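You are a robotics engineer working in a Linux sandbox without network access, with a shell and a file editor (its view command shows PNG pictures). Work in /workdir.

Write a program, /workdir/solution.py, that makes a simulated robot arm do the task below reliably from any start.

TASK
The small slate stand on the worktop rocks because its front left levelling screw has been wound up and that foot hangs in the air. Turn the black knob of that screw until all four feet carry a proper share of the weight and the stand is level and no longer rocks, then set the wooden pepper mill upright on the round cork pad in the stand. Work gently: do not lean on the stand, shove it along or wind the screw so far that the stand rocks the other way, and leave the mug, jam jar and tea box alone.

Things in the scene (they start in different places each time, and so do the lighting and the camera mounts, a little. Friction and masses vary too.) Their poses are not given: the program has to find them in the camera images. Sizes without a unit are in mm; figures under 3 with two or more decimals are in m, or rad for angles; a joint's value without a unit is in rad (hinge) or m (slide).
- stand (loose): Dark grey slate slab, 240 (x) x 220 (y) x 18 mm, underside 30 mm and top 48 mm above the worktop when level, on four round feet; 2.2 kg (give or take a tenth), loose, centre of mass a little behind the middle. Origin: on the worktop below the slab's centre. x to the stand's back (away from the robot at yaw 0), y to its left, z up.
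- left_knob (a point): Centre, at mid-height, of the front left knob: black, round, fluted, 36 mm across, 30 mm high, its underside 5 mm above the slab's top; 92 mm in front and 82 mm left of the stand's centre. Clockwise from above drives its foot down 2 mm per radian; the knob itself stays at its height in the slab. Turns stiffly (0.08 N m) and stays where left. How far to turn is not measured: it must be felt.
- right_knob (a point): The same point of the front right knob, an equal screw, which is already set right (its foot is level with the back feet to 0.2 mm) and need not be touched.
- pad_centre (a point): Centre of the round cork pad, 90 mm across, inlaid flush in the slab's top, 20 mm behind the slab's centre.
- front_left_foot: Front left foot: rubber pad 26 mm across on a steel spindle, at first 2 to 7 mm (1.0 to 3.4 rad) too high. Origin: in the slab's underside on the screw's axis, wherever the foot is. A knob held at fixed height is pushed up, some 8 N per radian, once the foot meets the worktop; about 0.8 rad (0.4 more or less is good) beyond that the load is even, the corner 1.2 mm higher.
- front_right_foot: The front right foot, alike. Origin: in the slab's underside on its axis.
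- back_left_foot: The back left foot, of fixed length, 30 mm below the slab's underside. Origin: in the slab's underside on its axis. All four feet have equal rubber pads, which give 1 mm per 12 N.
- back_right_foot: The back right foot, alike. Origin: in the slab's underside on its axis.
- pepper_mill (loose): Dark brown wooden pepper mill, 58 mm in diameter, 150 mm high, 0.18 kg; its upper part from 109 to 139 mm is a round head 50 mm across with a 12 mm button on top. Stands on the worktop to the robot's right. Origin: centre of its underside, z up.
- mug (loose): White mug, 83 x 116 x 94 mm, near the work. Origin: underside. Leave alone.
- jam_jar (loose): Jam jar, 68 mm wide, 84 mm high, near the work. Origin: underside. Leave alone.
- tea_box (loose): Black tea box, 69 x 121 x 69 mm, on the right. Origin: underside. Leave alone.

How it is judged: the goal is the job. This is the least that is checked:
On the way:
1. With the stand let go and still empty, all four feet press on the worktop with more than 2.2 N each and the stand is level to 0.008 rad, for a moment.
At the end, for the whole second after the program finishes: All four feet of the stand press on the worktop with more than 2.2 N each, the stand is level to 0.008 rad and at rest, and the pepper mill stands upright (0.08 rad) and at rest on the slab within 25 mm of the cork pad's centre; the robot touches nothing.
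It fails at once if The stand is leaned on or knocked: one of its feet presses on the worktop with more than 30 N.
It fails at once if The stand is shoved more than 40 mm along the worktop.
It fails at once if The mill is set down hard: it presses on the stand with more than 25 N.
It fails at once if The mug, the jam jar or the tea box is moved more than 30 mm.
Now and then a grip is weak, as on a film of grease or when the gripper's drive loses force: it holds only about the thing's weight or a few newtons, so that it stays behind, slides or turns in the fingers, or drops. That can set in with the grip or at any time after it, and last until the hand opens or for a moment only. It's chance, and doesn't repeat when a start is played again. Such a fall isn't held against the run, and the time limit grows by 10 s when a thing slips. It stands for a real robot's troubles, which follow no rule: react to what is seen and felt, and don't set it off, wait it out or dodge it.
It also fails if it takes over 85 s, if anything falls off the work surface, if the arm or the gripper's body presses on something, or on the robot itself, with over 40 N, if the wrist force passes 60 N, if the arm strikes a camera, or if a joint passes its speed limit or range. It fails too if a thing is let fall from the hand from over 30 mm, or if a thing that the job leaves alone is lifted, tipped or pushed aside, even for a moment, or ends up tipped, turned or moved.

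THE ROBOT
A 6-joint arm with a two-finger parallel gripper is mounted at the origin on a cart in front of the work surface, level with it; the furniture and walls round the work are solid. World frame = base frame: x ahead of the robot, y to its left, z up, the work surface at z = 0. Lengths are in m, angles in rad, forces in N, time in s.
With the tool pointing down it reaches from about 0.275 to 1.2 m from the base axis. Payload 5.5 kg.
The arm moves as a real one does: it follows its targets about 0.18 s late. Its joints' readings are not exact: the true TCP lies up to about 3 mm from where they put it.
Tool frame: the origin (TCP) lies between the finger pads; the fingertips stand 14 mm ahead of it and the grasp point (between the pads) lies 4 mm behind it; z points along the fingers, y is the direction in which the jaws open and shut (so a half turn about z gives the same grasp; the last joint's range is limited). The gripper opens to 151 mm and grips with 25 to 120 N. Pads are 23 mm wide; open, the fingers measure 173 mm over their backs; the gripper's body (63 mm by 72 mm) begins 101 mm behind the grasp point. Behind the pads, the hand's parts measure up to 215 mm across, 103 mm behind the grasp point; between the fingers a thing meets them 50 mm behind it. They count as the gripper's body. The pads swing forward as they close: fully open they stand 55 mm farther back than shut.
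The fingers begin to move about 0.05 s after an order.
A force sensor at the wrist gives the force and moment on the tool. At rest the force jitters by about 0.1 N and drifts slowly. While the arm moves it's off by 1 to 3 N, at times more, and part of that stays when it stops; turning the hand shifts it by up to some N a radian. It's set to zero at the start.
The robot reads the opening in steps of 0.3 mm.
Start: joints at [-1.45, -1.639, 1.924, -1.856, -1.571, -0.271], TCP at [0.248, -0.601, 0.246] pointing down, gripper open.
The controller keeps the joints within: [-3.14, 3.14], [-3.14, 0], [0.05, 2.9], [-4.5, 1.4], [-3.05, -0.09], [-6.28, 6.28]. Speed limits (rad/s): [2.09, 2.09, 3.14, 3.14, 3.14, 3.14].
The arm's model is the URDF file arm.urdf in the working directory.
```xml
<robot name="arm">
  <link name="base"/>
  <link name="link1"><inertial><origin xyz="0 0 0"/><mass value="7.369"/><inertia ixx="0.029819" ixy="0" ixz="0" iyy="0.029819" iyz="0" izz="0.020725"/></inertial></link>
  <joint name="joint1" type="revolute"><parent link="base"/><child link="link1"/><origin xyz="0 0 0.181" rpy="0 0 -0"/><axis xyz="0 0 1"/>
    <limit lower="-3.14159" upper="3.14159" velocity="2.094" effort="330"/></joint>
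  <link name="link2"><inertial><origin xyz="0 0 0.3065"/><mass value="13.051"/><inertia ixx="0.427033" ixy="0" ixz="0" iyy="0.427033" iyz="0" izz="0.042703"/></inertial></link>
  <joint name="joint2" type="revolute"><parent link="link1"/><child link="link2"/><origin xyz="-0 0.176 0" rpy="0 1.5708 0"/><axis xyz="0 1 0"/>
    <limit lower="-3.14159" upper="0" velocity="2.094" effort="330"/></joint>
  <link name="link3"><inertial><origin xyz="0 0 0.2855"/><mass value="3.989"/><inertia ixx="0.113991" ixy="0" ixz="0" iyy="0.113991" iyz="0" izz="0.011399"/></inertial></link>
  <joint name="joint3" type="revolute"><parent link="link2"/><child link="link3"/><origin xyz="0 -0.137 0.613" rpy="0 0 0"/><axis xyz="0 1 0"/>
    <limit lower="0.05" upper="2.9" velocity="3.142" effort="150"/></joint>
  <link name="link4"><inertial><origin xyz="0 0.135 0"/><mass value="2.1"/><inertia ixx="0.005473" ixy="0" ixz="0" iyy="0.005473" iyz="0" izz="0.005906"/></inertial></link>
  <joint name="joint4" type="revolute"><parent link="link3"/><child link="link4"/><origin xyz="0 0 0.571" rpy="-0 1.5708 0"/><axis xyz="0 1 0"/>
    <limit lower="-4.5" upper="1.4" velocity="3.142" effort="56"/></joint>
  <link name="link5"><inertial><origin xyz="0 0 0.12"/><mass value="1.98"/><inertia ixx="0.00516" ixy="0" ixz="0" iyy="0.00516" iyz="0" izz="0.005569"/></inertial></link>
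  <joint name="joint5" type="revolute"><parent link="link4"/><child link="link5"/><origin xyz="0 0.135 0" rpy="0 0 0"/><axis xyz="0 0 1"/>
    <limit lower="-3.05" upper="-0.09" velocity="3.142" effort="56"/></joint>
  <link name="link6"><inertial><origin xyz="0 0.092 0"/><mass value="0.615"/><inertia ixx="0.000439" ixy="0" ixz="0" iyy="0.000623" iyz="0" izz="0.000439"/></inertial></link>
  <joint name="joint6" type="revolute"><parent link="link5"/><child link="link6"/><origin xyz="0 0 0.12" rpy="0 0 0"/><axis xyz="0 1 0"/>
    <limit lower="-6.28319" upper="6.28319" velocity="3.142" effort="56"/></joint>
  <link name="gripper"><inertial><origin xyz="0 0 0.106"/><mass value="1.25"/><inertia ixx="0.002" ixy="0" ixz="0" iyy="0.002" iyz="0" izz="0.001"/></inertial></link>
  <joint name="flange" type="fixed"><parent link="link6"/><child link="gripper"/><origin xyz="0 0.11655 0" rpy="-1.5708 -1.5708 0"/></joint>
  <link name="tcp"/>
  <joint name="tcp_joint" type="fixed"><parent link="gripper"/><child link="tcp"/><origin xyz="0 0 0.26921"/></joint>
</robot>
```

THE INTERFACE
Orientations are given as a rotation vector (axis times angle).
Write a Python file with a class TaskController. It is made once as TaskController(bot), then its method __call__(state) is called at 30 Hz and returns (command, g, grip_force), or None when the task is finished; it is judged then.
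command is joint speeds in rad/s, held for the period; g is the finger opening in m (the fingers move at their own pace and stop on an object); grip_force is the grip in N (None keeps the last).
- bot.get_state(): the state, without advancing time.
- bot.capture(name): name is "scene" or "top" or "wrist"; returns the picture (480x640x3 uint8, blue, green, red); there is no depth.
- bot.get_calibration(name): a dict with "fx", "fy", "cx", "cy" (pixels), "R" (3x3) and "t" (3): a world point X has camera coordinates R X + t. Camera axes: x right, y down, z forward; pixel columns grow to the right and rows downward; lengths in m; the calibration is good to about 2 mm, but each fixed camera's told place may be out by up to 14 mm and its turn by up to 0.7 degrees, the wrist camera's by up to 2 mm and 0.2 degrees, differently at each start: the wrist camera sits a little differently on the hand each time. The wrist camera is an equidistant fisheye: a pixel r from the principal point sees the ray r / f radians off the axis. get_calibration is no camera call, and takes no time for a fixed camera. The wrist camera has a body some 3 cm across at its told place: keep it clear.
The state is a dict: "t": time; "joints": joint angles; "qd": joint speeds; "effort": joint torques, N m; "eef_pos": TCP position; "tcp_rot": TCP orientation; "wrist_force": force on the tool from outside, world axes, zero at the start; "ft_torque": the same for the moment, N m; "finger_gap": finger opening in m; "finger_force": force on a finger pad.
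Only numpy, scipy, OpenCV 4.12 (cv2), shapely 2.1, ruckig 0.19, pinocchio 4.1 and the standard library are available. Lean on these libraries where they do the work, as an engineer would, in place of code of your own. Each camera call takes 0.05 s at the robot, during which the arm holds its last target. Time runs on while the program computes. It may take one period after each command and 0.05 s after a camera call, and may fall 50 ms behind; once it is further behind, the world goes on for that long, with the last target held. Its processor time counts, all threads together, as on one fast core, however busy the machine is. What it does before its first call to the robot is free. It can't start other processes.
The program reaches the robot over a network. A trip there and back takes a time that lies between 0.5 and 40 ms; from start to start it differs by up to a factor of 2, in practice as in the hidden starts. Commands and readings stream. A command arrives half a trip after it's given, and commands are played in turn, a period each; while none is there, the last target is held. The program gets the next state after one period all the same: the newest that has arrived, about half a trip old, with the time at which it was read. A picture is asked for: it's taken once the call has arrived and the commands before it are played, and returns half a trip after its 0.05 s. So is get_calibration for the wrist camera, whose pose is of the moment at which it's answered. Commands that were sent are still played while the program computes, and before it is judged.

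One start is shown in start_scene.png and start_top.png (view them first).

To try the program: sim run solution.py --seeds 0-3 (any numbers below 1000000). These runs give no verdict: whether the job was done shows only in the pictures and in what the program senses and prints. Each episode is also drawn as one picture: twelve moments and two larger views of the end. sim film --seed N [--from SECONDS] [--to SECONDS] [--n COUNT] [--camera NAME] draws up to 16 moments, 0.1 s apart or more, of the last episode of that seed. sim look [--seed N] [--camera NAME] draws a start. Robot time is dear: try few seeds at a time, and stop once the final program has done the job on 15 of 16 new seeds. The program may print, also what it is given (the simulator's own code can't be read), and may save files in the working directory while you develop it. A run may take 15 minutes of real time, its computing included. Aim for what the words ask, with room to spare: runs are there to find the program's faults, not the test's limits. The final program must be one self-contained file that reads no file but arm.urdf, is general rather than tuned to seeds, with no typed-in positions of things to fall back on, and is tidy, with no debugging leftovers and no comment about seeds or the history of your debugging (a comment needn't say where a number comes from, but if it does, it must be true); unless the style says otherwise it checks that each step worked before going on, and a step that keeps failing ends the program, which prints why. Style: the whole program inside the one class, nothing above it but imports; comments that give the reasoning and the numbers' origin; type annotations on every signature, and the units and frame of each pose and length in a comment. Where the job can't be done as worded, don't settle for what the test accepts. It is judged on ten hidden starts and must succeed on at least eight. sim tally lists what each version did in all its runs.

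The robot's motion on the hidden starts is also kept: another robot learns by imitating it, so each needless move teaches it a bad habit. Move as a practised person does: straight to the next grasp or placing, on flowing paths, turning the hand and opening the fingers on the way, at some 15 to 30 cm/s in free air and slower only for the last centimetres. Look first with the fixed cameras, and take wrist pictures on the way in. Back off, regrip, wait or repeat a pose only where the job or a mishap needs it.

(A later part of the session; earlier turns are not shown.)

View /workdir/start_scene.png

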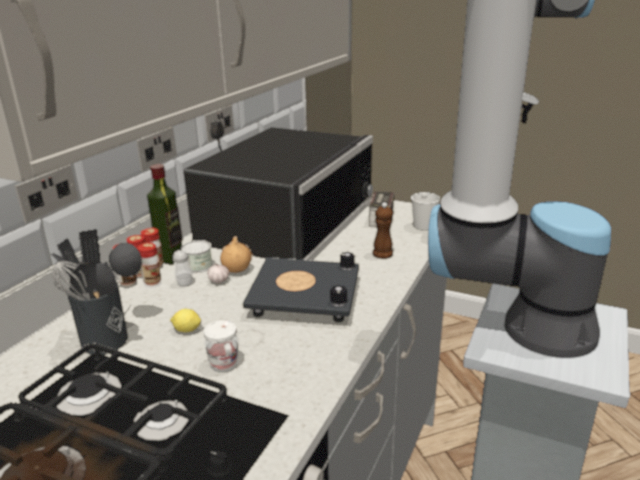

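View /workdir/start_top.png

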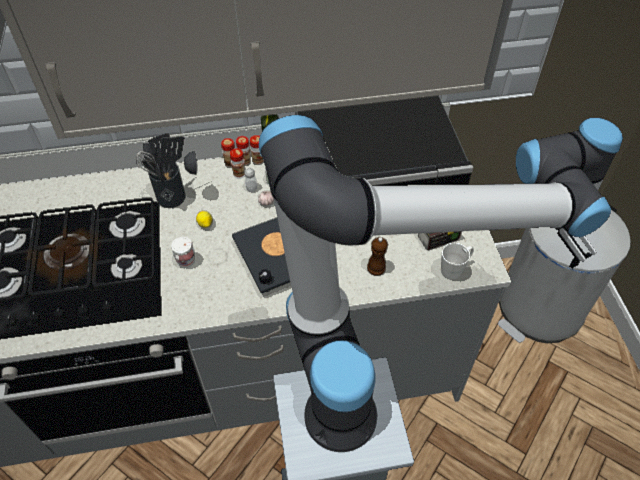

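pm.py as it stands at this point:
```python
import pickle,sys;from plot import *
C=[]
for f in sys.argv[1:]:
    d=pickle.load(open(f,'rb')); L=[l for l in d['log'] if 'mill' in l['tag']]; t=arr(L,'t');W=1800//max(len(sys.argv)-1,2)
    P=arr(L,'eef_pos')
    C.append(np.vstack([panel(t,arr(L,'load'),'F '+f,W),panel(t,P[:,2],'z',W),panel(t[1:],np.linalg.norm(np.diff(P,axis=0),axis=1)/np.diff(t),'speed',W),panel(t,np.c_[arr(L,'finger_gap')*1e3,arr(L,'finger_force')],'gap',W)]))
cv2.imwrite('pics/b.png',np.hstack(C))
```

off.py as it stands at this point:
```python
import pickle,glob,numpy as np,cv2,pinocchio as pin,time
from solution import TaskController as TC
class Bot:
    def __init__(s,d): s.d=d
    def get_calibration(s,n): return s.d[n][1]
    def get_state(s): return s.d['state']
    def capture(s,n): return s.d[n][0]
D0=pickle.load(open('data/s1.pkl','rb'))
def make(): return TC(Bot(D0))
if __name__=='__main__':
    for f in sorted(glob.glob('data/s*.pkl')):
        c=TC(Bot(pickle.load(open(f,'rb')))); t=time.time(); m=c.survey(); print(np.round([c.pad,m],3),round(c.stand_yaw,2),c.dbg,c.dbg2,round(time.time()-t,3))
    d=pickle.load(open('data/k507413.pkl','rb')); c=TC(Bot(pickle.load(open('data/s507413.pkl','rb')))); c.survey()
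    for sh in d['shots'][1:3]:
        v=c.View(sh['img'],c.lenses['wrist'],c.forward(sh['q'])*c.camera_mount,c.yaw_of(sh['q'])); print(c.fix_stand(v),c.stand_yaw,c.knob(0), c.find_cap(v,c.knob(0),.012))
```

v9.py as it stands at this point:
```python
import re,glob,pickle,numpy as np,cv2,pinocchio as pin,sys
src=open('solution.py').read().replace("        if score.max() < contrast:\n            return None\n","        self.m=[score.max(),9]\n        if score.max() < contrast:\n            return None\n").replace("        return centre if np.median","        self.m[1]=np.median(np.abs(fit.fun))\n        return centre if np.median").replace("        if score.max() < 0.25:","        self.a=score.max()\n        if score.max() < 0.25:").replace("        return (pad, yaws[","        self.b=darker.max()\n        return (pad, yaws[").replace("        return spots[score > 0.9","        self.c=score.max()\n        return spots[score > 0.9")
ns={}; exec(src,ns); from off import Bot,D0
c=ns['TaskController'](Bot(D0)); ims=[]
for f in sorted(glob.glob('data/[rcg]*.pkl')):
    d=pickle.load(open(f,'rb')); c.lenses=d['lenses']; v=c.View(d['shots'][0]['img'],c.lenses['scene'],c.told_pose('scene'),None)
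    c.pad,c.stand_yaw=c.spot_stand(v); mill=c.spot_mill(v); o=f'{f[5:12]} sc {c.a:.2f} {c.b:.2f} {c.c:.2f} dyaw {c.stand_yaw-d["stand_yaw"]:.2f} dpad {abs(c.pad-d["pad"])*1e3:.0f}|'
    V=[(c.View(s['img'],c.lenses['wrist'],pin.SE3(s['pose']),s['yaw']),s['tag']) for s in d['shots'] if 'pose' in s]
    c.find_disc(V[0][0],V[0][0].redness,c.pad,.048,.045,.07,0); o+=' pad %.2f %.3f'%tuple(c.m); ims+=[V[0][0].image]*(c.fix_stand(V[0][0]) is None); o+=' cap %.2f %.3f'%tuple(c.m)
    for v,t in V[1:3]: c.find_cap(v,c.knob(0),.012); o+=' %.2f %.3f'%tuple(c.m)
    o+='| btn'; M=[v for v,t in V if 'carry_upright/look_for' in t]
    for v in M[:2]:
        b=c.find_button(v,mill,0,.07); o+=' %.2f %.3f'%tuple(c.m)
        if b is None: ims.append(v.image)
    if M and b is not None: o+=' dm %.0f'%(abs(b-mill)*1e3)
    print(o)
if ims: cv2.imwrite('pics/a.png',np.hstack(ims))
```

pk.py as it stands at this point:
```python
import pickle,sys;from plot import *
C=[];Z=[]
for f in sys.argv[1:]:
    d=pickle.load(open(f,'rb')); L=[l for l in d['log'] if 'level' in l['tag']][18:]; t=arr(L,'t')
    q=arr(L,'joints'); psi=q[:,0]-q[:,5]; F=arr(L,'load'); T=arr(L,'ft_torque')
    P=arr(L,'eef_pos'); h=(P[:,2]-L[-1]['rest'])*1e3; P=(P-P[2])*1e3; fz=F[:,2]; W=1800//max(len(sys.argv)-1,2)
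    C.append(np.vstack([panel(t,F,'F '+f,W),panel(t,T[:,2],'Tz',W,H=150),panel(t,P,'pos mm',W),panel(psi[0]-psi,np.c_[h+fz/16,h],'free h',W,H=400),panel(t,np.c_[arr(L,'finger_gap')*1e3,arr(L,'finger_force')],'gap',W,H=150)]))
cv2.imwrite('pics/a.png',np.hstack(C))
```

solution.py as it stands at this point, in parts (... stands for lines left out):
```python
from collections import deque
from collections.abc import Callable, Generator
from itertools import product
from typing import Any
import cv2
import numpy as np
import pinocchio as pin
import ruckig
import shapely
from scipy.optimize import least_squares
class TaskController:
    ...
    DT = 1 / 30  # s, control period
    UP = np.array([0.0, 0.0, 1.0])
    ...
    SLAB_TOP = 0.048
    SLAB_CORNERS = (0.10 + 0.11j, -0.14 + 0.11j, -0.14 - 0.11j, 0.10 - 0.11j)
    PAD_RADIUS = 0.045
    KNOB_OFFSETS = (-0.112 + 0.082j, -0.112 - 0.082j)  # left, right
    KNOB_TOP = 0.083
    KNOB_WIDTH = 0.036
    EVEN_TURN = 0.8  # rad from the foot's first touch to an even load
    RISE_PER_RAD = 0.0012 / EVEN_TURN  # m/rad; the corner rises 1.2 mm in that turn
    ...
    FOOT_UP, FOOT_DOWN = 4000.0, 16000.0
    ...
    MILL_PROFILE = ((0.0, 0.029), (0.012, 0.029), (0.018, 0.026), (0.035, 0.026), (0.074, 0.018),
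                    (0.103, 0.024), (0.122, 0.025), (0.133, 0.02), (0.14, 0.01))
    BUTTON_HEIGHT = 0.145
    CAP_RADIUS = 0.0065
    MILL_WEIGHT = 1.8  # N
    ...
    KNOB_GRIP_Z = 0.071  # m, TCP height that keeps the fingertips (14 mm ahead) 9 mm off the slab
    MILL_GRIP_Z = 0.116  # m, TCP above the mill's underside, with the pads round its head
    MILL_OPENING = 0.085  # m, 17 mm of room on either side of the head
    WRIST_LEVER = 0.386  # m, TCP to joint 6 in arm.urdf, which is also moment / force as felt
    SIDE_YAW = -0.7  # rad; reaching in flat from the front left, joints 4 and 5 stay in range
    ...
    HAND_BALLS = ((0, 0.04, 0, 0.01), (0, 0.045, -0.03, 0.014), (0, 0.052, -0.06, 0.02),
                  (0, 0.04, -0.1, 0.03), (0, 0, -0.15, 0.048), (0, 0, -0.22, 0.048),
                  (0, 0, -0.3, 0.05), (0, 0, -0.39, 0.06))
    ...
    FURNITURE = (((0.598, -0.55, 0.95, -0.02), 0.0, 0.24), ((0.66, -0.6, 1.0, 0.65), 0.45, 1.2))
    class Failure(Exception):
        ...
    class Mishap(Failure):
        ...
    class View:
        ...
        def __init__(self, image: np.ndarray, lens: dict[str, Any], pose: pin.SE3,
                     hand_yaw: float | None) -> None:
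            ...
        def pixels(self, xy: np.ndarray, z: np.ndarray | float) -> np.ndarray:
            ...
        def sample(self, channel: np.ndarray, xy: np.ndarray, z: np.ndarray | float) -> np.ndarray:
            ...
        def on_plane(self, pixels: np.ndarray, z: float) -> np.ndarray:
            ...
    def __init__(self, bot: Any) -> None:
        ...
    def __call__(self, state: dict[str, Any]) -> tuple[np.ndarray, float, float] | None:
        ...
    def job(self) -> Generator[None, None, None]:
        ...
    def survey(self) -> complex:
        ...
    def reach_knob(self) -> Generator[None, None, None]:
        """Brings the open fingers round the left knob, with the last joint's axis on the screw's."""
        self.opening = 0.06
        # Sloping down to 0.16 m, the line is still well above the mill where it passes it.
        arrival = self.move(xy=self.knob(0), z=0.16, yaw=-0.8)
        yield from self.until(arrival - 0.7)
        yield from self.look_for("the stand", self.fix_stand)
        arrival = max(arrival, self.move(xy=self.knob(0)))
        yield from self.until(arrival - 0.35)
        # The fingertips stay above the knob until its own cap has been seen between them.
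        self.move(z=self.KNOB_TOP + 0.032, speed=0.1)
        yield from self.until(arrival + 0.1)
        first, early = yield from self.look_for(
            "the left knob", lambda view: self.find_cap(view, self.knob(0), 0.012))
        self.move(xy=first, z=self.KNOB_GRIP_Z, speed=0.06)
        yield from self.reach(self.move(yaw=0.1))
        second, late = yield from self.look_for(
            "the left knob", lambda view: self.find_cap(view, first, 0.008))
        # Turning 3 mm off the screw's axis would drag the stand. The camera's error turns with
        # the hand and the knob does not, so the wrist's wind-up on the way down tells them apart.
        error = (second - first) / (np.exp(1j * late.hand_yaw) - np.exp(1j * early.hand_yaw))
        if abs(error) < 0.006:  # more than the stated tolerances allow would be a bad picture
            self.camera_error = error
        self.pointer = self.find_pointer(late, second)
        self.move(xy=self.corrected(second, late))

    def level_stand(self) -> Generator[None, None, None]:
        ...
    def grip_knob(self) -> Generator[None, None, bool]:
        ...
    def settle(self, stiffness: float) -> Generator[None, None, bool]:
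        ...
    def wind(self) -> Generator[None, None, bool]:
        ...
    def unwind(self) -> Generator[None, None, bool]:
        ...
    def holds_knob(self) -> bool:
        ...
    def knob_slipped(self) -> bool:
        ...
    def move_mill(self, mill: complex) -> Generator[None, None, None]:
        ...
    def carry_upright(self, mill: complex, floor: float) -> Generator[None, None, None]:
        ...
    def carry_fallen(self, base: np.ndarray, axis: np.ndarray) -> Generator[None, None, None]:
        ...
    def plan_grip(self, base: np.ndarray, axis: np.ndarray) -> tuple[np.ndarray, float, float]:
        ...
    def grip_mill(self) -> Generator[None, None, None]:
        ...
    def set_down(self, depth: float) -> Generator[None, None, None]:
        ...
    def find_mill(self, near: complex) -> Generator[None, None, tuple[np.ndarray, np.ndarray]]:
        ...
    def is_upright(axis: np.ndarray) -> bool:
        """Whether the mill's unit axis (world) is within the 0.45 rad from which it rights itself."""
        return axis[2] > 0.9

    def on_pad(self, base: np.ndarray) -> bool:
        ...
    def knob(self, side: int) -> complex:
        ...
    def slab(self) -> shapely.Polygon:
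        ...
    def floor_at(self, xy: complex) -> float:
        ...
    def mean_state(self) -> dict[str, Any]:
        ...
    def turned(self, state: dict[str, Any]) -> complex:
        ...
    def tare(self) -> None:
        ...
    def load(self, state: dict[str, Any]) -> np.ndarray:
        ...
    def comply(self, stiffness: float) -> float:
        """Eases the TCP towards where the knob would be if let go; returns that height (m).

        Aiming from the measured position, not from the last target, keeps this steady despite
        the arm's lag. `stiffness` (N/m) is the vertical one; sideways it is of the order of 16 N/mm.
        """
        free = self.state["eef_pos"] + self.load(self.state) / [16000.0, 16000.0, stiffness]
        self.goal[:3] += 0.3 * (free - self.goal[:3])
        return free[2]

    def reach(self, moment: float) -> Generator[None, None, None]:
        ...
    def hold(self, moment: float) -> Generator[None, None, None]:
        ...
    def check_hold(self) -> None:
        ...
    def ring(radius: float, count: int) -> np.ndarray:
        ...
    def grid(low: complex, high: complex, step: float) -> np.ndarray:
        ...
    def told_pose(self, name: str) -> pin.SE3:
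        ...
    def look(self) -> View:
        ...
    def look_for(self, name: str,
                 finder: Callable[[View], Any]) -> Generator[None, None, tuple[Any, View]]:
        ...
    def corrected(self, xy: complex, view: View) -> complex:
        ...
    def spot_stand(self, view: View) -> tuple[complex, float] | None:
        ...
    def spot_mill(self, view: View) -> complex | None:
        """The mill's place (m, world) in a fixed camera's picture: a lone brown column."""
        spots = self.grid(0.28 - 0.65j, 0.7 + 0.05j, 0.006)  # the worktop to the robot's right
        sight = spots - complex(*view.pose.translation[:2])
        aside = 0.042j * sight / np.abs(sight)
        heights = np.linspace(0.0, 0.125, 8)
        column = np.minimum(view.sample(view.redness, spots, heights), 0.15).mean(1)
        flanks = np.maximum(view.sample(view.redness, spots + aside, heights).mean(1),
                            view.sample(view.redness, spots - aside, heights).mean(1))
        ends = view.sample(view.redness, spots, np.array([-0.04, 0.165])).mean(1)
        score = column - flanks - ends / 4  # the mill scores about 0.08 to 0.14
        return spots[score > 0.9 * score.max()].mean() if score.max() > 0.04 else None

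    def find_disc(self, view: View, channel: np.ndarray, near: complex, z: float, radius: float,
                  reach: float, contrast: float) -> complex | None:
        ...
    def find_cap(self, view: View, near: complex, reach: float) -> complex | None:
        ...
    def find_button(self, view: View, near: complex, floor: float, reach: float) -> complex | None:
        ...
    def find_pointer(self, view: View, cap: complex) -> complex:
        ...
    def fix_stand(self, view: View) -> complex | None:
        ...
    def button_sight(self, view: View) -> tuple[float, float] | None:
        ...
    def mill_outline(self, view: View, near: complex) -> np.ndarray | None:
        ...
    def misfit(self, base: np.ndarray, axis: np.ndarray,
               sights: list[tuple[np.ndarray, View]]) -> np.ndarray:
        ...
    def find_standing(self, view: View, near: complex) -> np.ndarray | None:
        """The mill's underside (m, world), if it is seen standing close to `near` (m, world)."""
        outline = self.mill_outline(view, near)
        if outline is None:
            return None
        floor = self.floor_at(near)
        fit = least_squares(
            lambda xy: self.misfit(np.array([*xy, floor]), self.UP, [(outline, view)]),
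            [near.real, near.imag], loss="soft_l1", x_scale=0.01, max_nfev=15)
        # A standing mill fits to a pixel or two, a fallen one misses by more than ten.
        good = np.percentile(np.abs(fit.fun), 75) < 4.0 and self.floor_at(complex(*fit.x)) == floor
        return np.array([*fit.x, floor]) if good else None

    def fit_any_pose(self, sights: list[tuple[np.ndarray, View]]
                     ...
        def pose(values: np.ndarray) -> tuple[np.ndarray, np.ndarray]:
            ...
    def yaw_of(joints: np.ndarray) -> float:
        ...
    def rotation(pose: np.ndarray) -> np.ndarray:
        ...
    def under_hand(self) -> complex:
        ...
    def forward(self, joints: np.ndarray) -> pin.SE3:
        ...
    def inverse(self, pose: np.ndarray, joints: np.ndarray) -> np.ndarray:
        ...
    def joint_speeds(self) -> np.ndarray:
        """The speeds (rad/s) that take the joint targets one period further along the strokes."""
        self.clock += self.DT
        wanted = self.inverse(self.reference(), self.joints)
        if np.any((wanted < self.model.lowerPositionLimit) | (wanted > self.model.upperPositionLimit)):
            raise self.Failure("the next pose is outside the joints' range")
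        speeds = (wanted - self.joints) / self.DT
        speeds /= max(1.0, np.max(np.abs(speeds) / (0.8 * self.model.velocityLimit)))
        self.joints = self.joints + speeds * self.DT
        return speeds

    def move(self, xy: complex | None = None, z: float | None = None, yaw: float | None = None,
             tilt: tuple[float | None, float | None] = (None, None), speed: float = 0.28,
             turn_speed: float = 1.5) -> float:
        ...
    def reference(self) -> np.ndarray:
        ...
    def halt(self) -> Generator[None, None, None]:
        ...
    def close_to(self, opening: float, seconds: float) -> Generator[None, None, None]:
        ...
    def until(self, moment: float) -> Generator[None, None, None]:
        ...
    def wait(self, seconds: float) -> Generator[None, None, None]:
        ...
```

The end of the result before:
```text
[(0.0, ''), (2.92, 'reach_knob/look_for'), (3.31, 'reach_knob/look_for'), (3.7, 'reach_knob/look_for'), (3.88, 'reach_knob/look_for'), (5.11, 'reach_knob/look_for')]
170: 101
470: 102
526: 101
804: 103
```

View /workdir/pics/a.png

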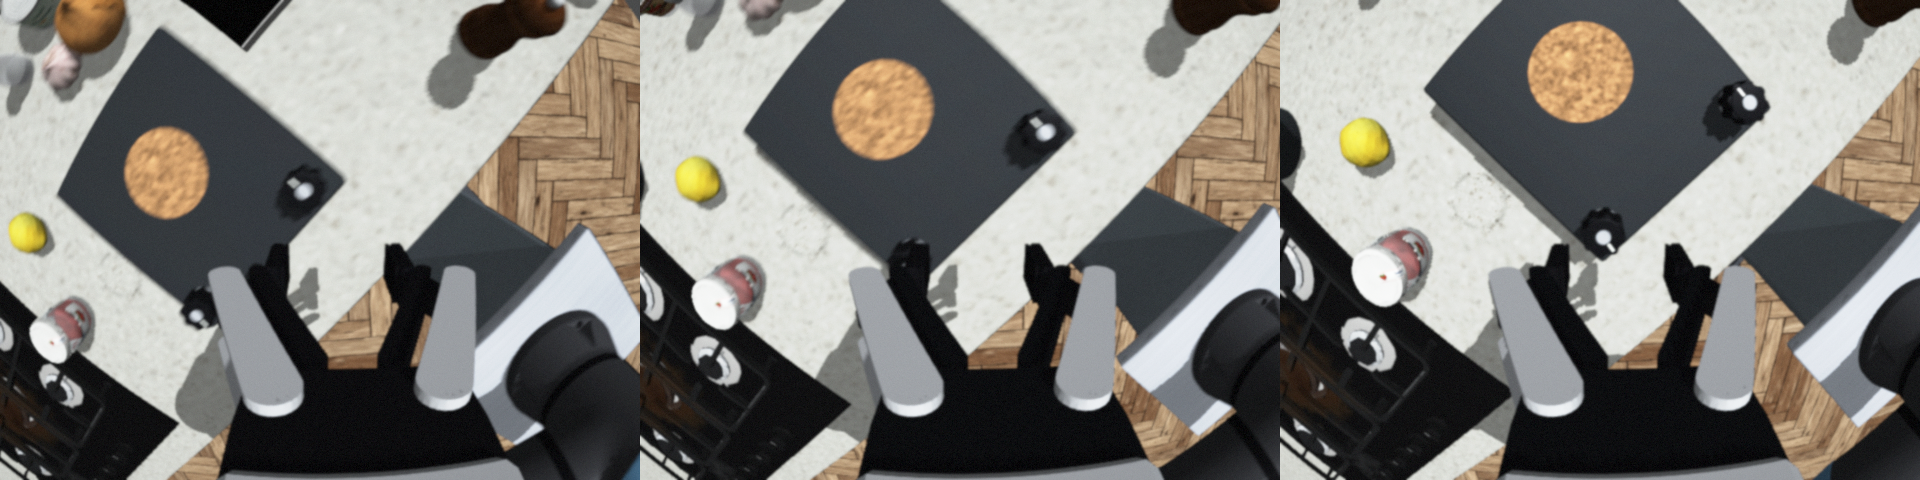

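```bash
cd /workdir; python - <<'E'
t=open('solution.py').read()
def rep(a,b):
    global t
    assert t.count(a)==1,(a,t.count(a)); t=t.replace(a,b)
rep("Brings the open fingers round the left knob, with the last joint's axis on the screw's.","Brings the open fingers round the left knob, the last joint's axis on the screw's.")
rep("is within the 0.45 rad from which it rights itself.","is within 0.45 rad of the vertical.")
rep("`stiffness` (N/m) is the vertical one; sideways it is of the order of 16 N/mm.","`stiffness` (N/m) is the vertical one; sideways it is roughly 16 N/mm.")
rep("        if np.any((wanted < self.model.lowerPositionLimit) | (wanted > self.model.upperPositionLimit)):","        low, high = self.model.lowerPositionLimit, self.model.upperPositionLimit\n        if np.any((wanted < low) | (wanted > high)):")
rep("about 0.08 to 0.14","about 0.07 to 0.15")
open('solution.py','w').write(t)
E
cat > ends.py <<'E'
import glob,cv2,numpy as np,os,sys
I=[]
for s in range(int(sys.argv[1]),int(sys.argv[2])+1):
    a=cv2.imread(max(glob.glob(f'pics/film_*_{s}.png'),key=os.path.getmtime))
    b=np.vstack([a[675:1050,50:550],np.hstack([a[30:225,20:270],a[480:675,920:1170]])]); cv2.putText(b,str(s),(5,40),0,1,(0,0,255),2); I.append(b)
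cv2.imwrite('pics/last.png',np.vstack([np.hstack(I[i:i+4]) for i in range(0,len(I),4)]))
E
sim run solution.py --seeds 100-107 | grep -v drawn; python ends.py 100 107
```

View /workdir/pics/last.png

```text
seed 100: ran (23.17 s)
  peaks (forces smoothed over 0.04 s; joint_speed as a share of its limit): {'wrist_N': 7.37, 'joint_speed': 0.46}
seed 101: ran (21.62 s)
  peaks (forces smoothed over 0.04 s; joint_speed as a share of its limit): {'wrist_N': 7.53, 'joint_speed': 0.45}
seed 102: ran (26.57 s)
  peaks (forces smoothed over 0.04 s; joint_speed as a share of its limit): {'wrist_N': 5.91, 'joint_speed': 0.45}
  printed:
    Mishap: the mill slipped out of the fingers
    Mishap: the mill slipped out of the fingers
seed 103: ran (22.92 s)
  peaks (forces smoothed over 0.04 s; joint_speed as a share of its limit): {'wrist_N': 7.0, 'joint_speed': 0.46}
seed 104: ran (30.0 s, 0.33 s of it while the program computed)
  peaks (forces smoothed over 0.04 s; joint_speed as a share of its limit): {'wrist_N': 8.69, 'joint_speed': 0.45}
  printed:
    Mishap: the mill slipped out of the fingers
seed 105: ran (20.99 s)
  peaks (forces smoothed over 0.04 s; joint_speed as a share of its limit): {'wrist_N': 7.78, 'joint_speed': 0.45}
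seed 106: ran (22.03 s)
  peaks (forces smoothed over 0.04 s; joint_speed as a share of its limit): {'wrist_N': 4.77, 'joint_speed': 0.45}
seed 107: ran (20.02 s)
  peaks (forces smoothed over 0.04 s; joint_speed as a share of its limit): {'wrist_N': 8.73, 'joint_speed': 0.45}
8 run
```

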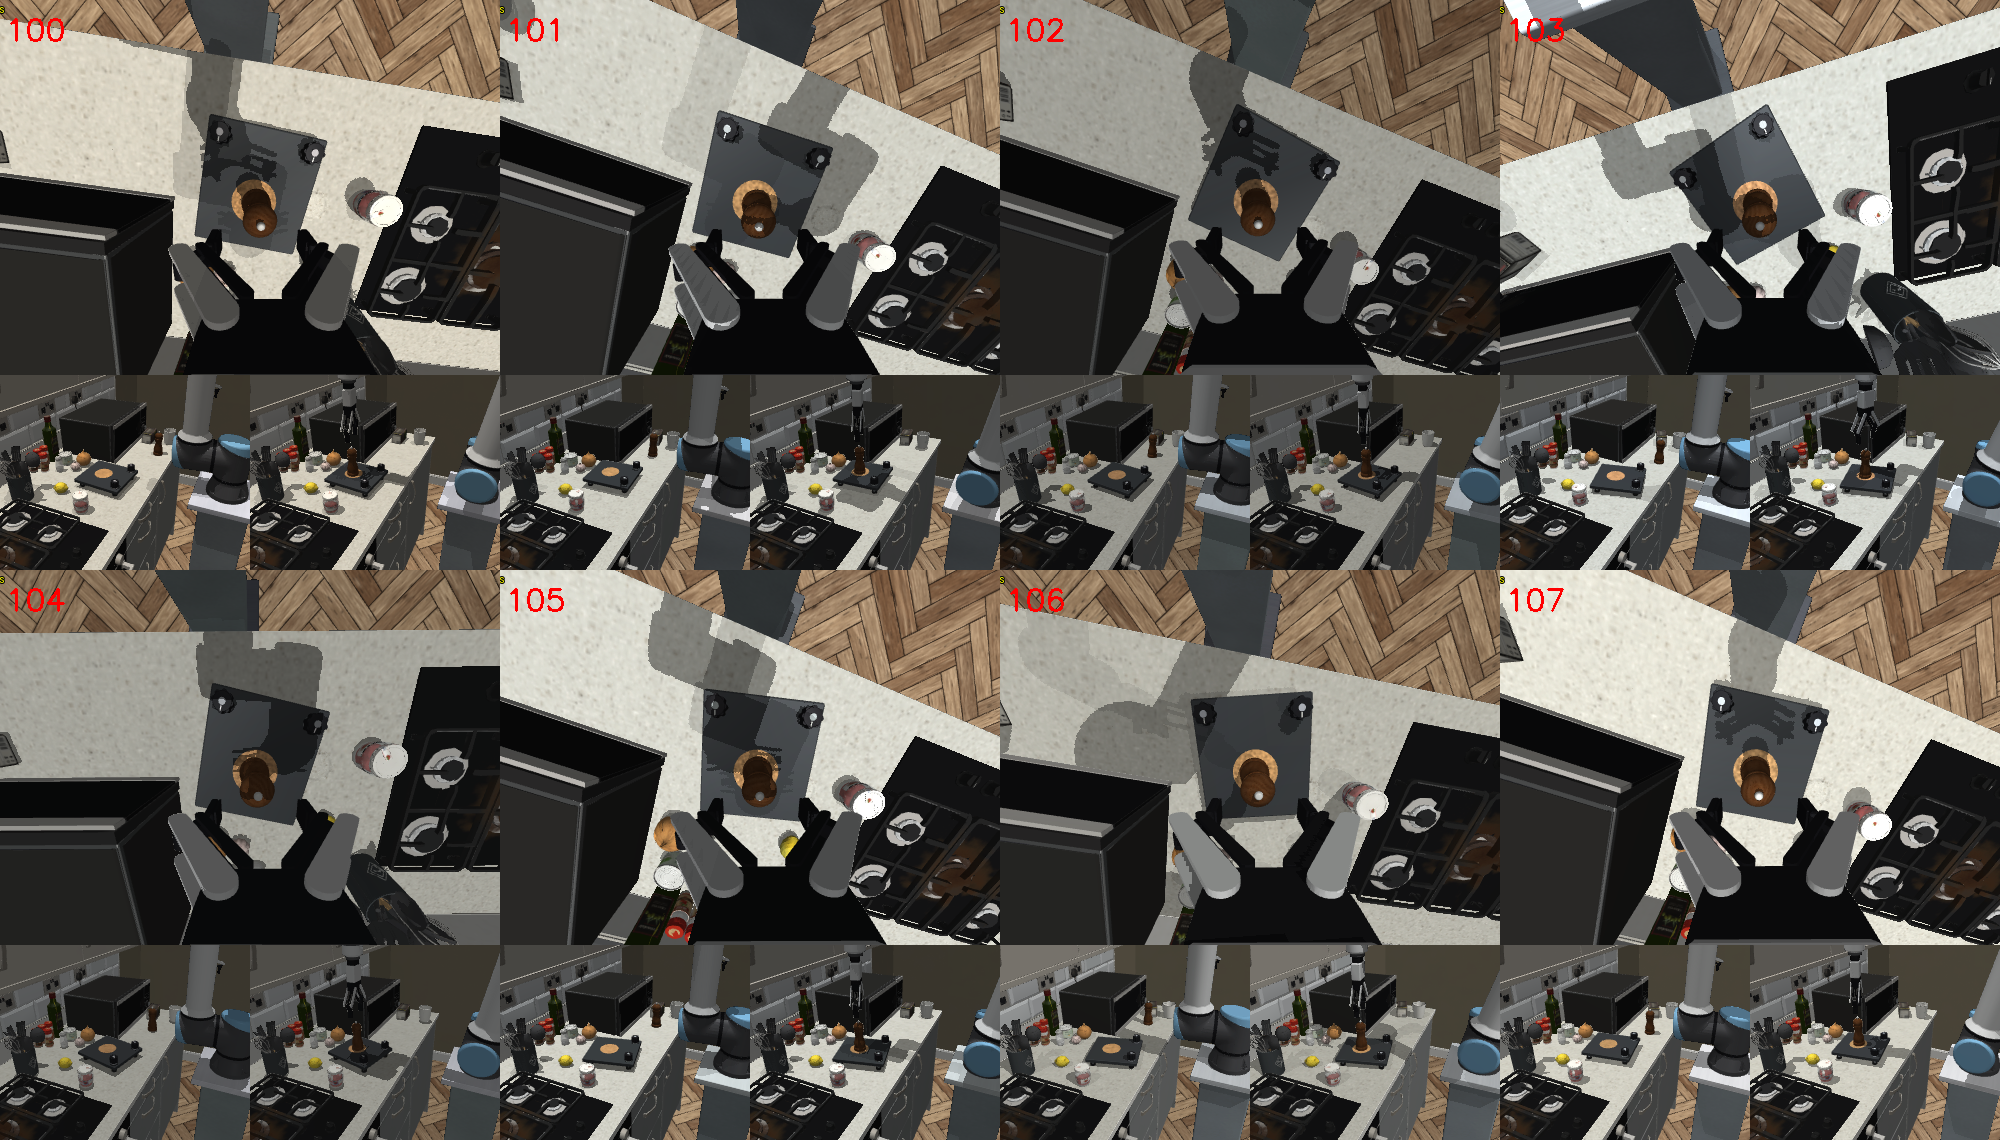

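```bash
cd /workdir; sim film --seed 102 --from 13.5 --to 21 --n 16 --camera scene; sim film --seed 104 --from 14 --to 20 --n 16 --camera scene; ls -t pics | head -2; cp pics/$(ls -t pics | head -1) /tmp/b.png; cp pics/$(ls -t pics | sed -n 2p) /tmp/a.png
```

View /tmp/a.png

View /tmp/b.png

```text
picture: /workdir/pics/part_0_102.png
picture: /workdir/pics/part_1_104.png
part_1_104.png
part_0_102.png
```

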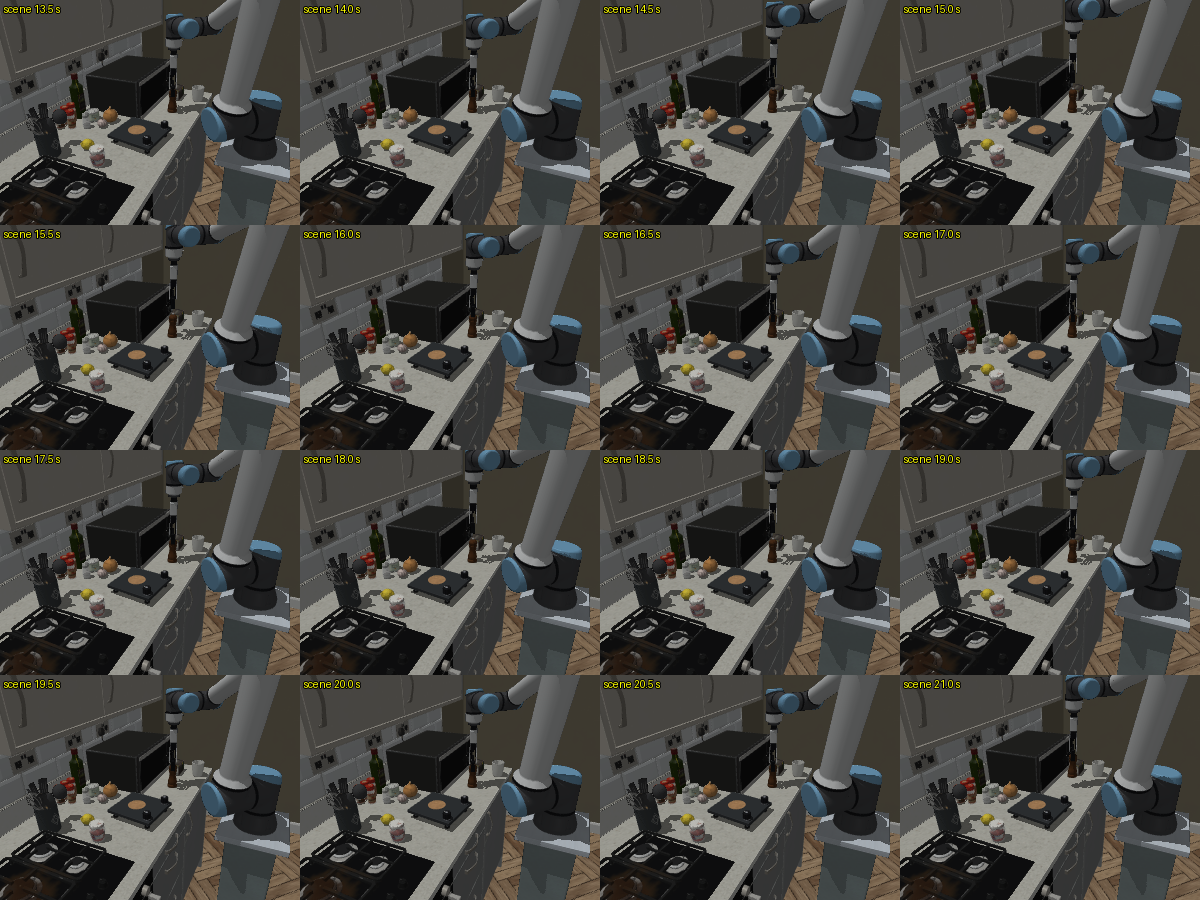

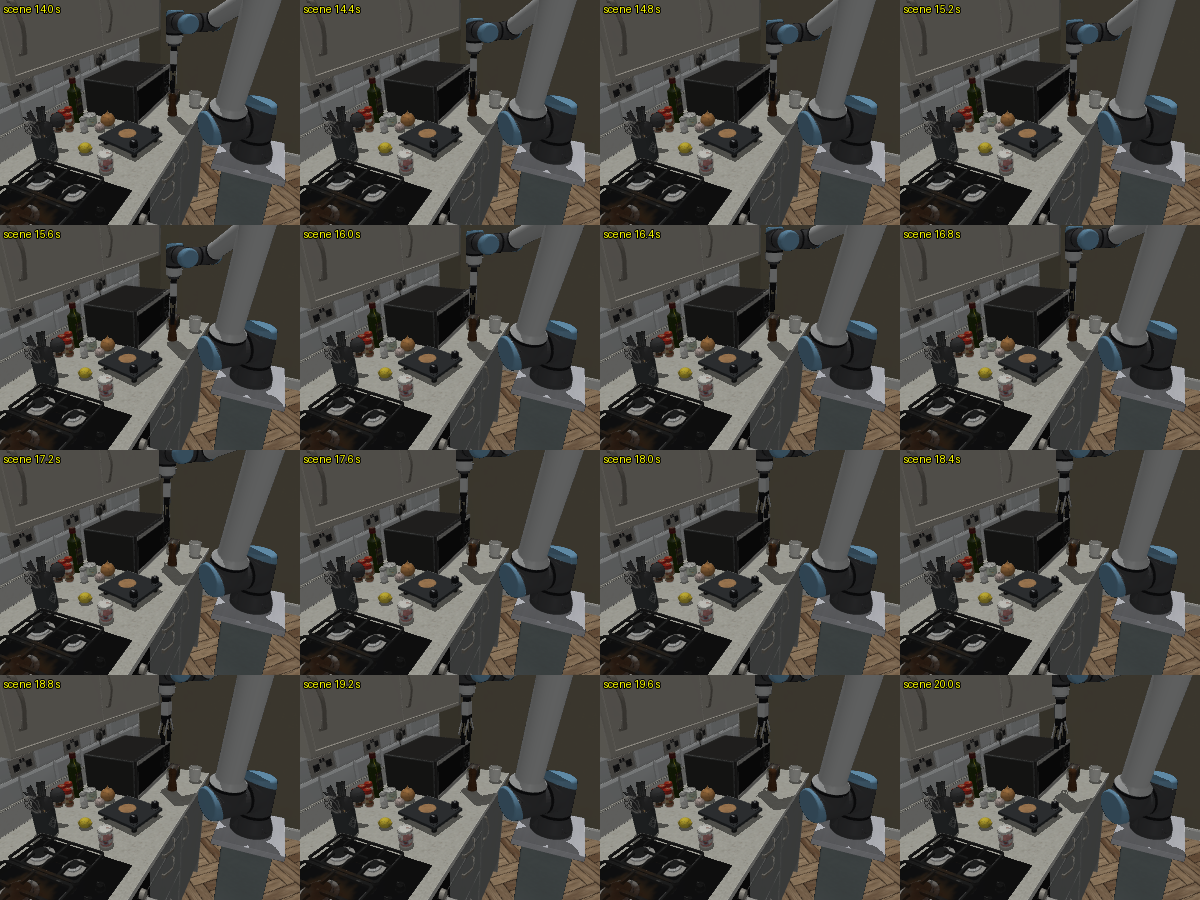

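```bash
cd /workdir; cat solution.py harness.txt > dev.py; cat >> dev.py <<'E'
class TaskController(Logged): PREFIX='h'
E
sim run dev.py --seeds 102,104 | grep -v drawn; python pm.py data/h*.pkl; cat > v10.py <<'E'
import glob,pickle,numpy as np,cv2,pinocchio as pin
src=open('solution.py').read().replace("        good = np.perc","        self.m=np.percentile(np.abs(fit.fun), 75)\n        good = np.perc")
ns={}; exec(src,ns); from off import Bot,D0
c=ns['TaskController'](Bot(D0)); ims=[]
for f in sorted(glob.glob('data/[rche]*.pkl')):
    d=pickle.load(open(f,'rb')); c.pad=d['pad']; c.stand_yaw=d['stand_yaw']; o=[]
    S=[s for s in d['shots'] if 'carry_upright/look_for' in s['tag']][1:2]+d['shots'][-1:]
    for s in S:
        v=c.View(s['img'],d['lenses']['wrist'],pin.SE3(s['pose']),s['yaw']); near=complex(*(v.pose*c.camera_mount.inverse()).translation[:2]); c.m=-1
        if s is S[-1]: near=c.pad
        r=c.find_standing(v,near); o.append((r is not None,round(float(c.m),1)))
        if r is None or c.m>2.5:
            im=s['img'].copy(); ol=c.mill_outline(v,near)
            if ol is not None: cv2.polylines(im,[np.int32(ol)],True,(0,255,0))
            ims.append(im)
    print(f,o)
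if ims: cv2.imwrite('pics/a.png',np.hstack(ims[:3]))
E
python v10.py
```

View /workdir/pics/b.png

```text
seed 102: ran (20.05 s)
  peaks (forces smoothed over 0.04 s; joint_speed as a share of its limit): {'wrist_N': 4.93, 'joint_speed': 0.45}
  printed:
    wind True t 9.7 [0.94 0.82 0.8 ]
    standing 18.7 ([0.547, 0.131, 0.048], 'off pad mm', np.float64(1.5))
    id 487059 pad (0.548+0.131j) yaw -0.12 camerr (3.01+0.11j)
seed 104: ran (21.72 s)
  peaks (forces smoothed over 0.04 s; joint_speed as a share of its limit): {'wrist_N': 8.69, 'joint_speed': 0.45}
  printed:
    wind True t 10.8 [1.82 0.78 0.83]
    standing 20.4 ([0.581, 0.142, 0.048], 'off pad mm', np.float64(1.3))
    id 474814 pad (0.582+0.143j) yaw -0.22 camerr (0.99+0.24j)
2 run
data/c465478.pkl [(True, 1.4), (True, 1.0)]
data/c487725.pkl [(True, 1.4), (True, 1.9)]
data/e458288.pkl [(True, 1.2), (True, 2.2)]
data/e469345.pkl [(True, 1.2), (True, 1.9)]
data/e479425.pkl [(True, 0.6), (True, 0.8)]
data/e481838.pkl [(True, 1.3), (True, 1.6)]
data/h474814.pkl [(True, 1.5), (True, 1.1)]
data/h487059.pkl [(True, 0.6), (True, 0.5)]
data/r447116.pkl [(True, 1.2), (True, 1.8)]
data/r458031.pkl [(True, 1.6), (True, 1.3)]
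data/r470968.pkl [(True, 1.5), (True, 1.7)]
data/r473000.pkl [(True, 1.6), (True, 1.3)]
data/r480600.pkl [(True, 1.8), (True, 1.9)]
data/r497864.pkl [(True, 1.0), (True, 0.8)]
```

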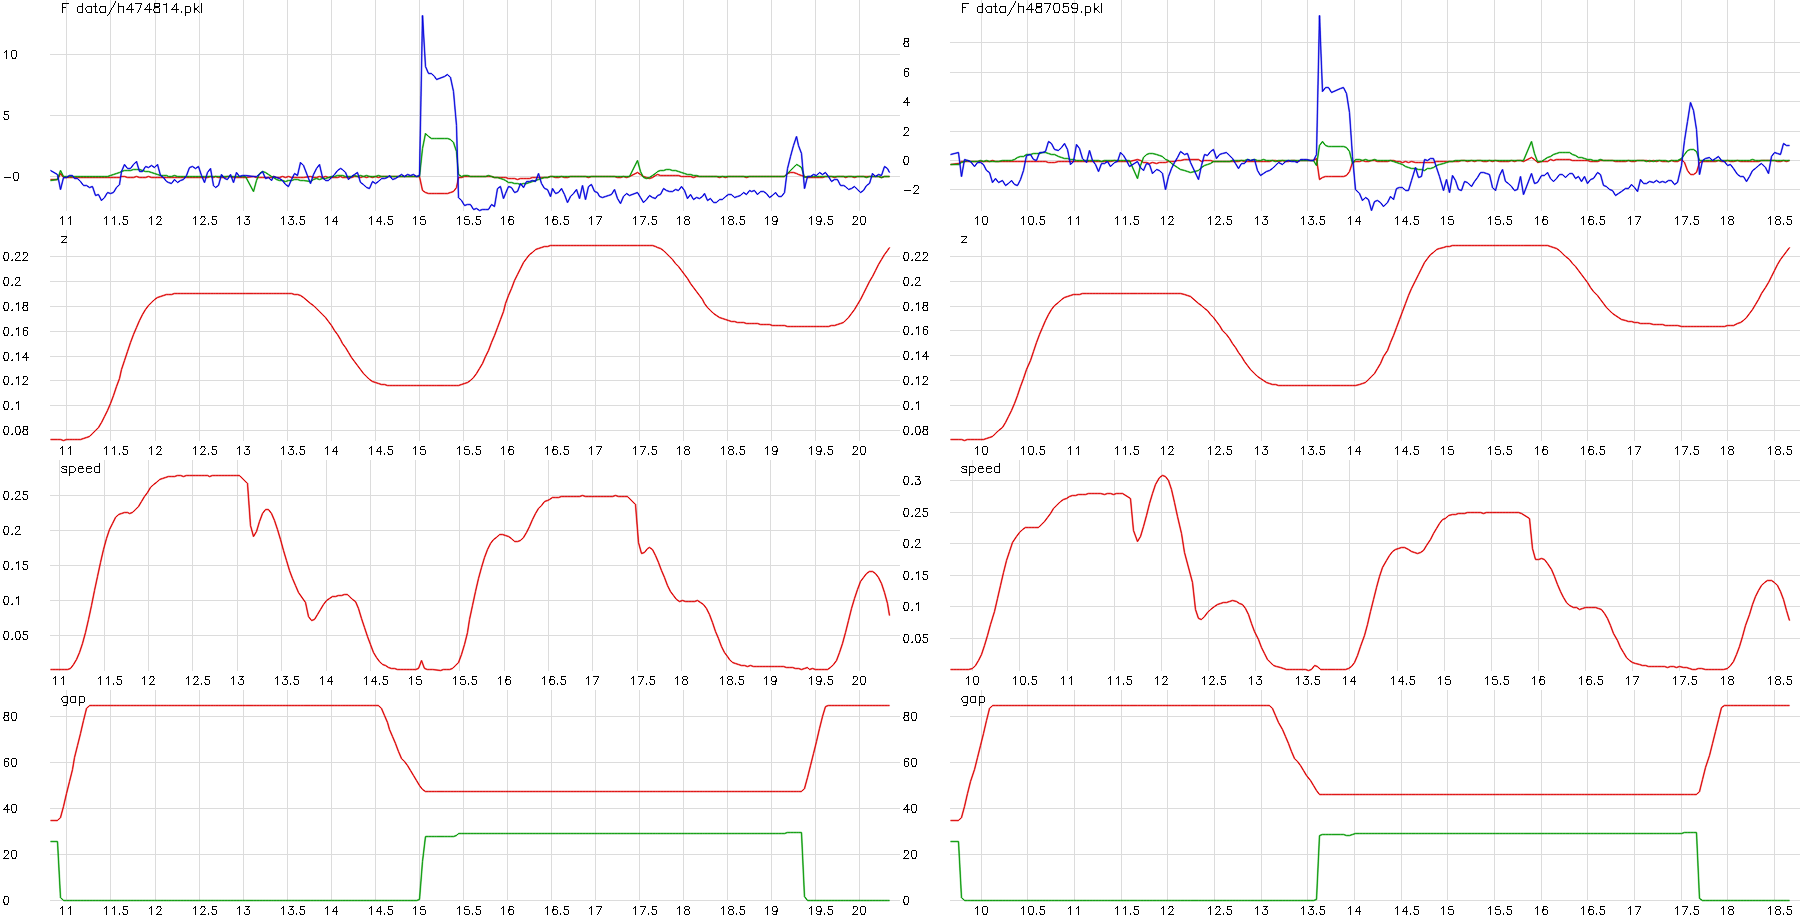

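```bash
cd /workdir; sim run solution.py --seeds 108-115 | grep -v drawn; python ends.py 108 115; sim tally solution.py
```

View /workdir/pics/last.png

```text
seed 108: ran (21.73 s)
  peaks (forces smoothed over 0.04 s; joint_speed as a share of its limit): {'wrist_N': 7.1, 'joint_speed': 0.45}
seed 109: ran (20.88 s)
  peaks (forces smoothed over 0.04 s; joint_speed as a share of its limit): {'wrist_N': 4.68, 'joint_speed': 0.45}
seed 110: ran (19.63 s)
  peaks (forces smoothed over 0.04 s; joint_speed as a share of its limit): {'wrist_N': 8.54, 'joint_speed': 0.45}
seed 111: ran (18.67 s)
  peaks (forces smoothed over 0.04 s; joint_speed as a share of its limit): {'wrist_N': 8.28, 'joint_speed': 0.45}
seed 112: ran (20.84 s)
  peaks (forces smoothed over 0.04 s; joint_speed as a share of its limit): {'wrist_N': 8.4, 'joint_speed': 0.46}
seed 113: ran (20.68 s)
  peaks (forces smoothed over 0.04 s; joint_speed as a share of its limit): {'wrist_N': 6.72, 'joint_speed': 0.45}
seed 114: ran (19.83 s)
  peaks (forces smoothed over 0.04 s; joint_speed as a share of its limit): {'wrist_N': 7.26, 'joint_speed': 0.45}
seed 115: ran (20.48 s)
  peaks (forces smoothed over 0.04 s; joint_speed as a share of its limit): {'wrist_N': 7.73, 'joint_speed': 0.45}
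8 run
versions 1-4: 14 runs
version 5, probe3.py: 2 runs, on seeds 1,5; peak wrist force 62 N, highest fall 0 mm, largest shift of a thing to be left alone 11 mm
version 6, dev.py: 2 runs, on seeds 1,5; peak wrist force 9 N, highest fall 0 mm, largest shift of a thing to be left alone 0 mm
version 7, dev.py: 4 runs, on seeds 20-23; peak wrist force 8 N, highest fall 72 mm, largest shift of a thing to be left alone 0 mm
version 8, dev.py: 4 runs, on seeds 20-23; peak wrist force 63 N, highest fall 91 mm, largest shift of a thing to be left alone 0 mm
version 9, dev.py: 2 runs, on seeds 20-21; peak wrist force 26 N, highest fall 91 mm, largest shift of a thing to be left alone 0 mm
version 10, dev.py: 6 runs, on seeds 30-35; peak wrist force 8 N, highest fall 0 mm, largest shift of a thing to be left alone 0 mm
version 11, dev.py: 3 runs, on seeds 31,33-34; peak wrist force 10 N, highest fall 0 mm, largest shift of a thing to be left alone 0 mm
version 12, dev.py: 4 runs, on seeds 20-23; peak wrist force 7 N, highest fall 48 mm, largest shift of a thing to be left alone 0 mm
version 13, dev.py: 1 runs, on seeds 22; peak wrist force 10 N, highest fall 38 mm, largest shift of a thing to be left alone 0 mm
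version 14, dev.py: 2 runs, on seeds 40-41; peak wrist force 8 N, highest fall 0 mm, largest shift of a thing to be left alone 0 mm
version 15, solution.py as it stands: 16 runs, on seeds 100-115; peak wrist force 9 N, highest fall 0 mm, largest shift of a thing to be left alone 0 mm
version 16, dev.py: 2 runs, on seeds 102,104; peak wrist force 9 N, highest fall 0 mm, largest shift of a thing to be left alone 0 mm
```

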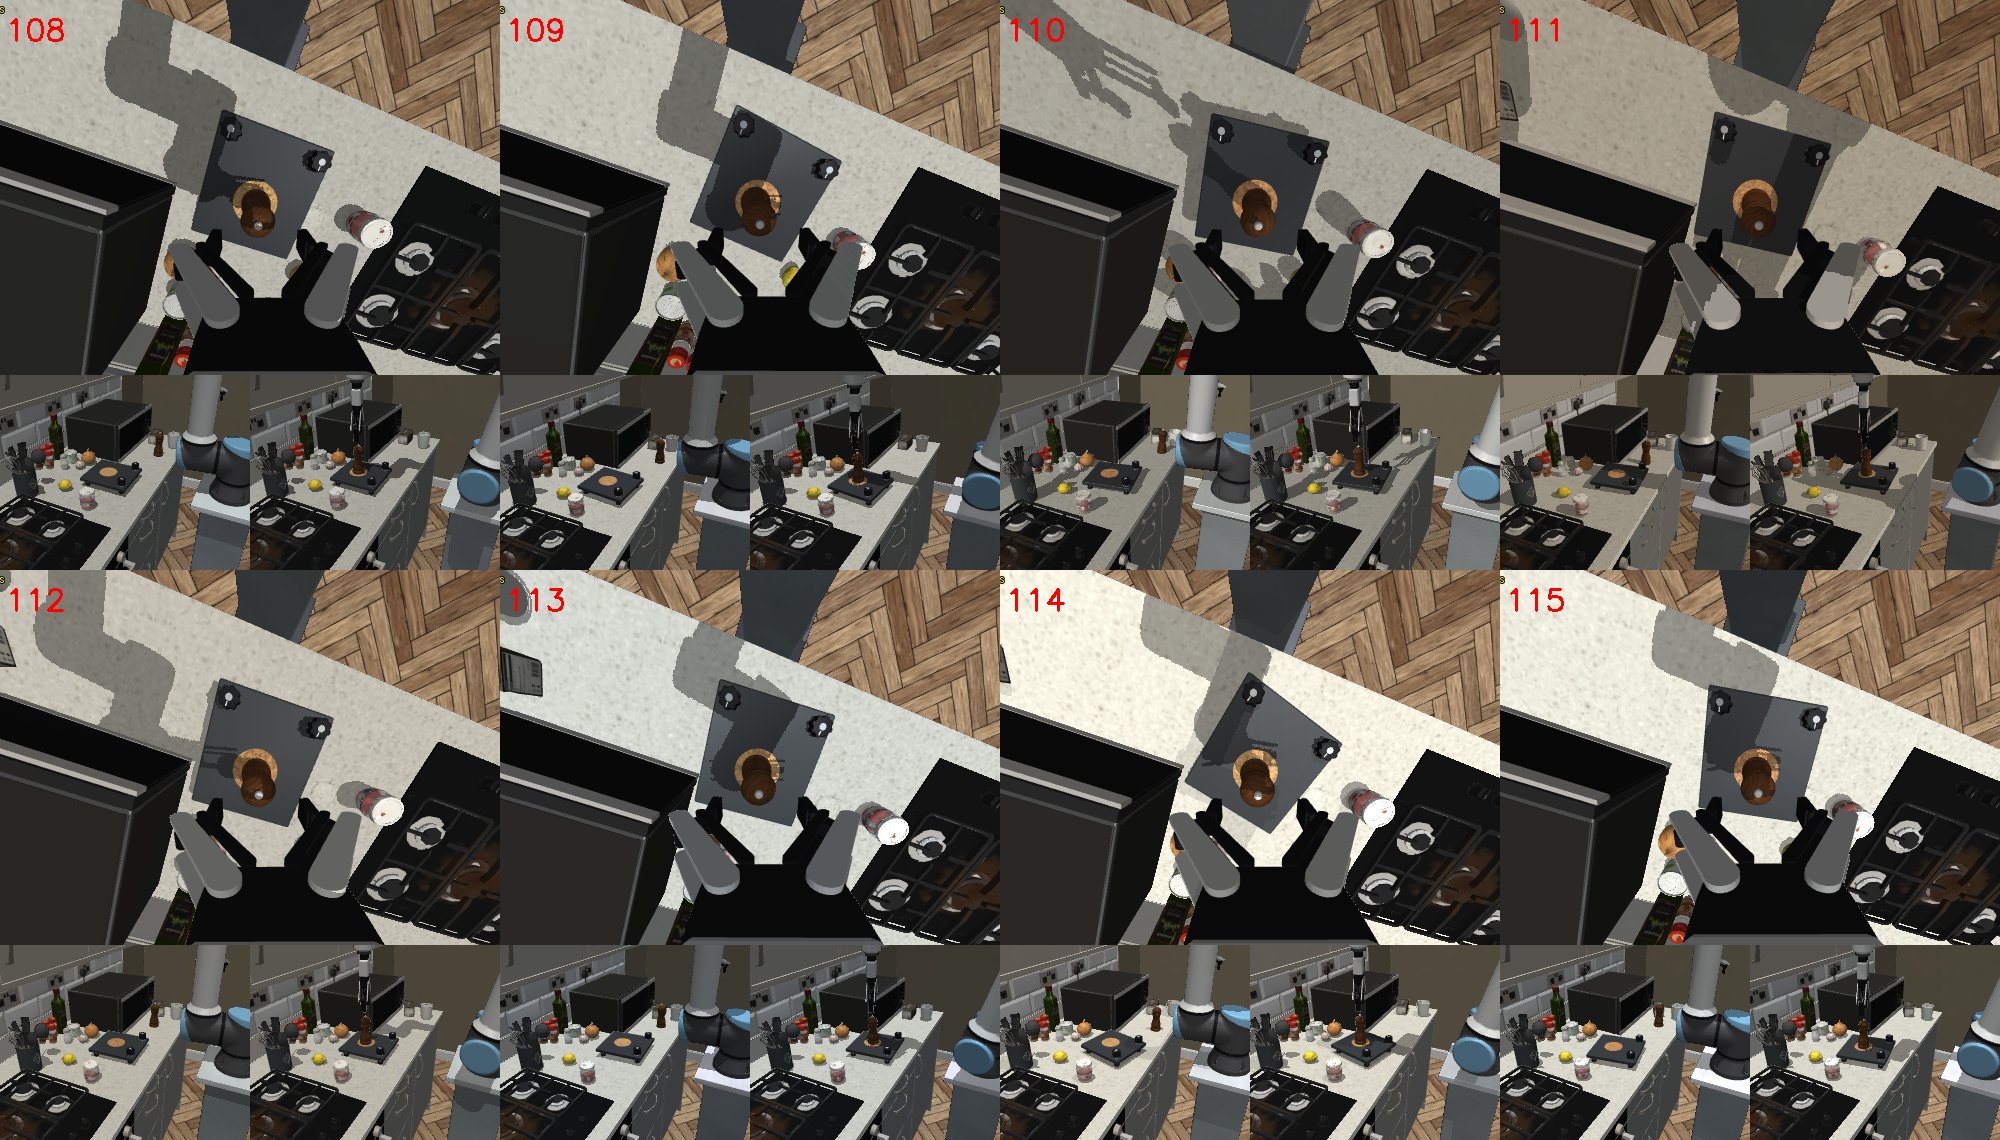

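```bash
cd /workdir; python - <<'E'
import ast
t=ast.parse(open('solution.py').read())
print([type(n).__name__ for n in t.body])
print([f.name for f in ast.walk(t) if isinstance(f,ast.FunctionDef) and (f.returns is None or any(a.annotation is None and a.arg!='self' for a in f.args.args))])
E
grep -n -i -E "seed|dbg|debug|pickle|open\(|print\(" solution.py; mkdir -p dev; mv core.py geo.py off.py plot.py pk.py pm.py v*.py probe*.py dev.py ends.py *.txt data dev/; rm -rf __pycache__; ls
```

```text
['ImportFrom', 'ImportFrom', 'ImportFrom', 'ImportFrom', 'Import', 'Import', 'Import', 'Import', 'Import', 'ImportFrom', 'ClassDef']
[]
148:            print(f"Giving up: {failure}")
203:            print("Mishap: the knob did not follow the hand")
313:                print(f"Mishap: {mishap}")
arm.urdf
dev
pics
solution.py
start_scene.png
start_top.png
```

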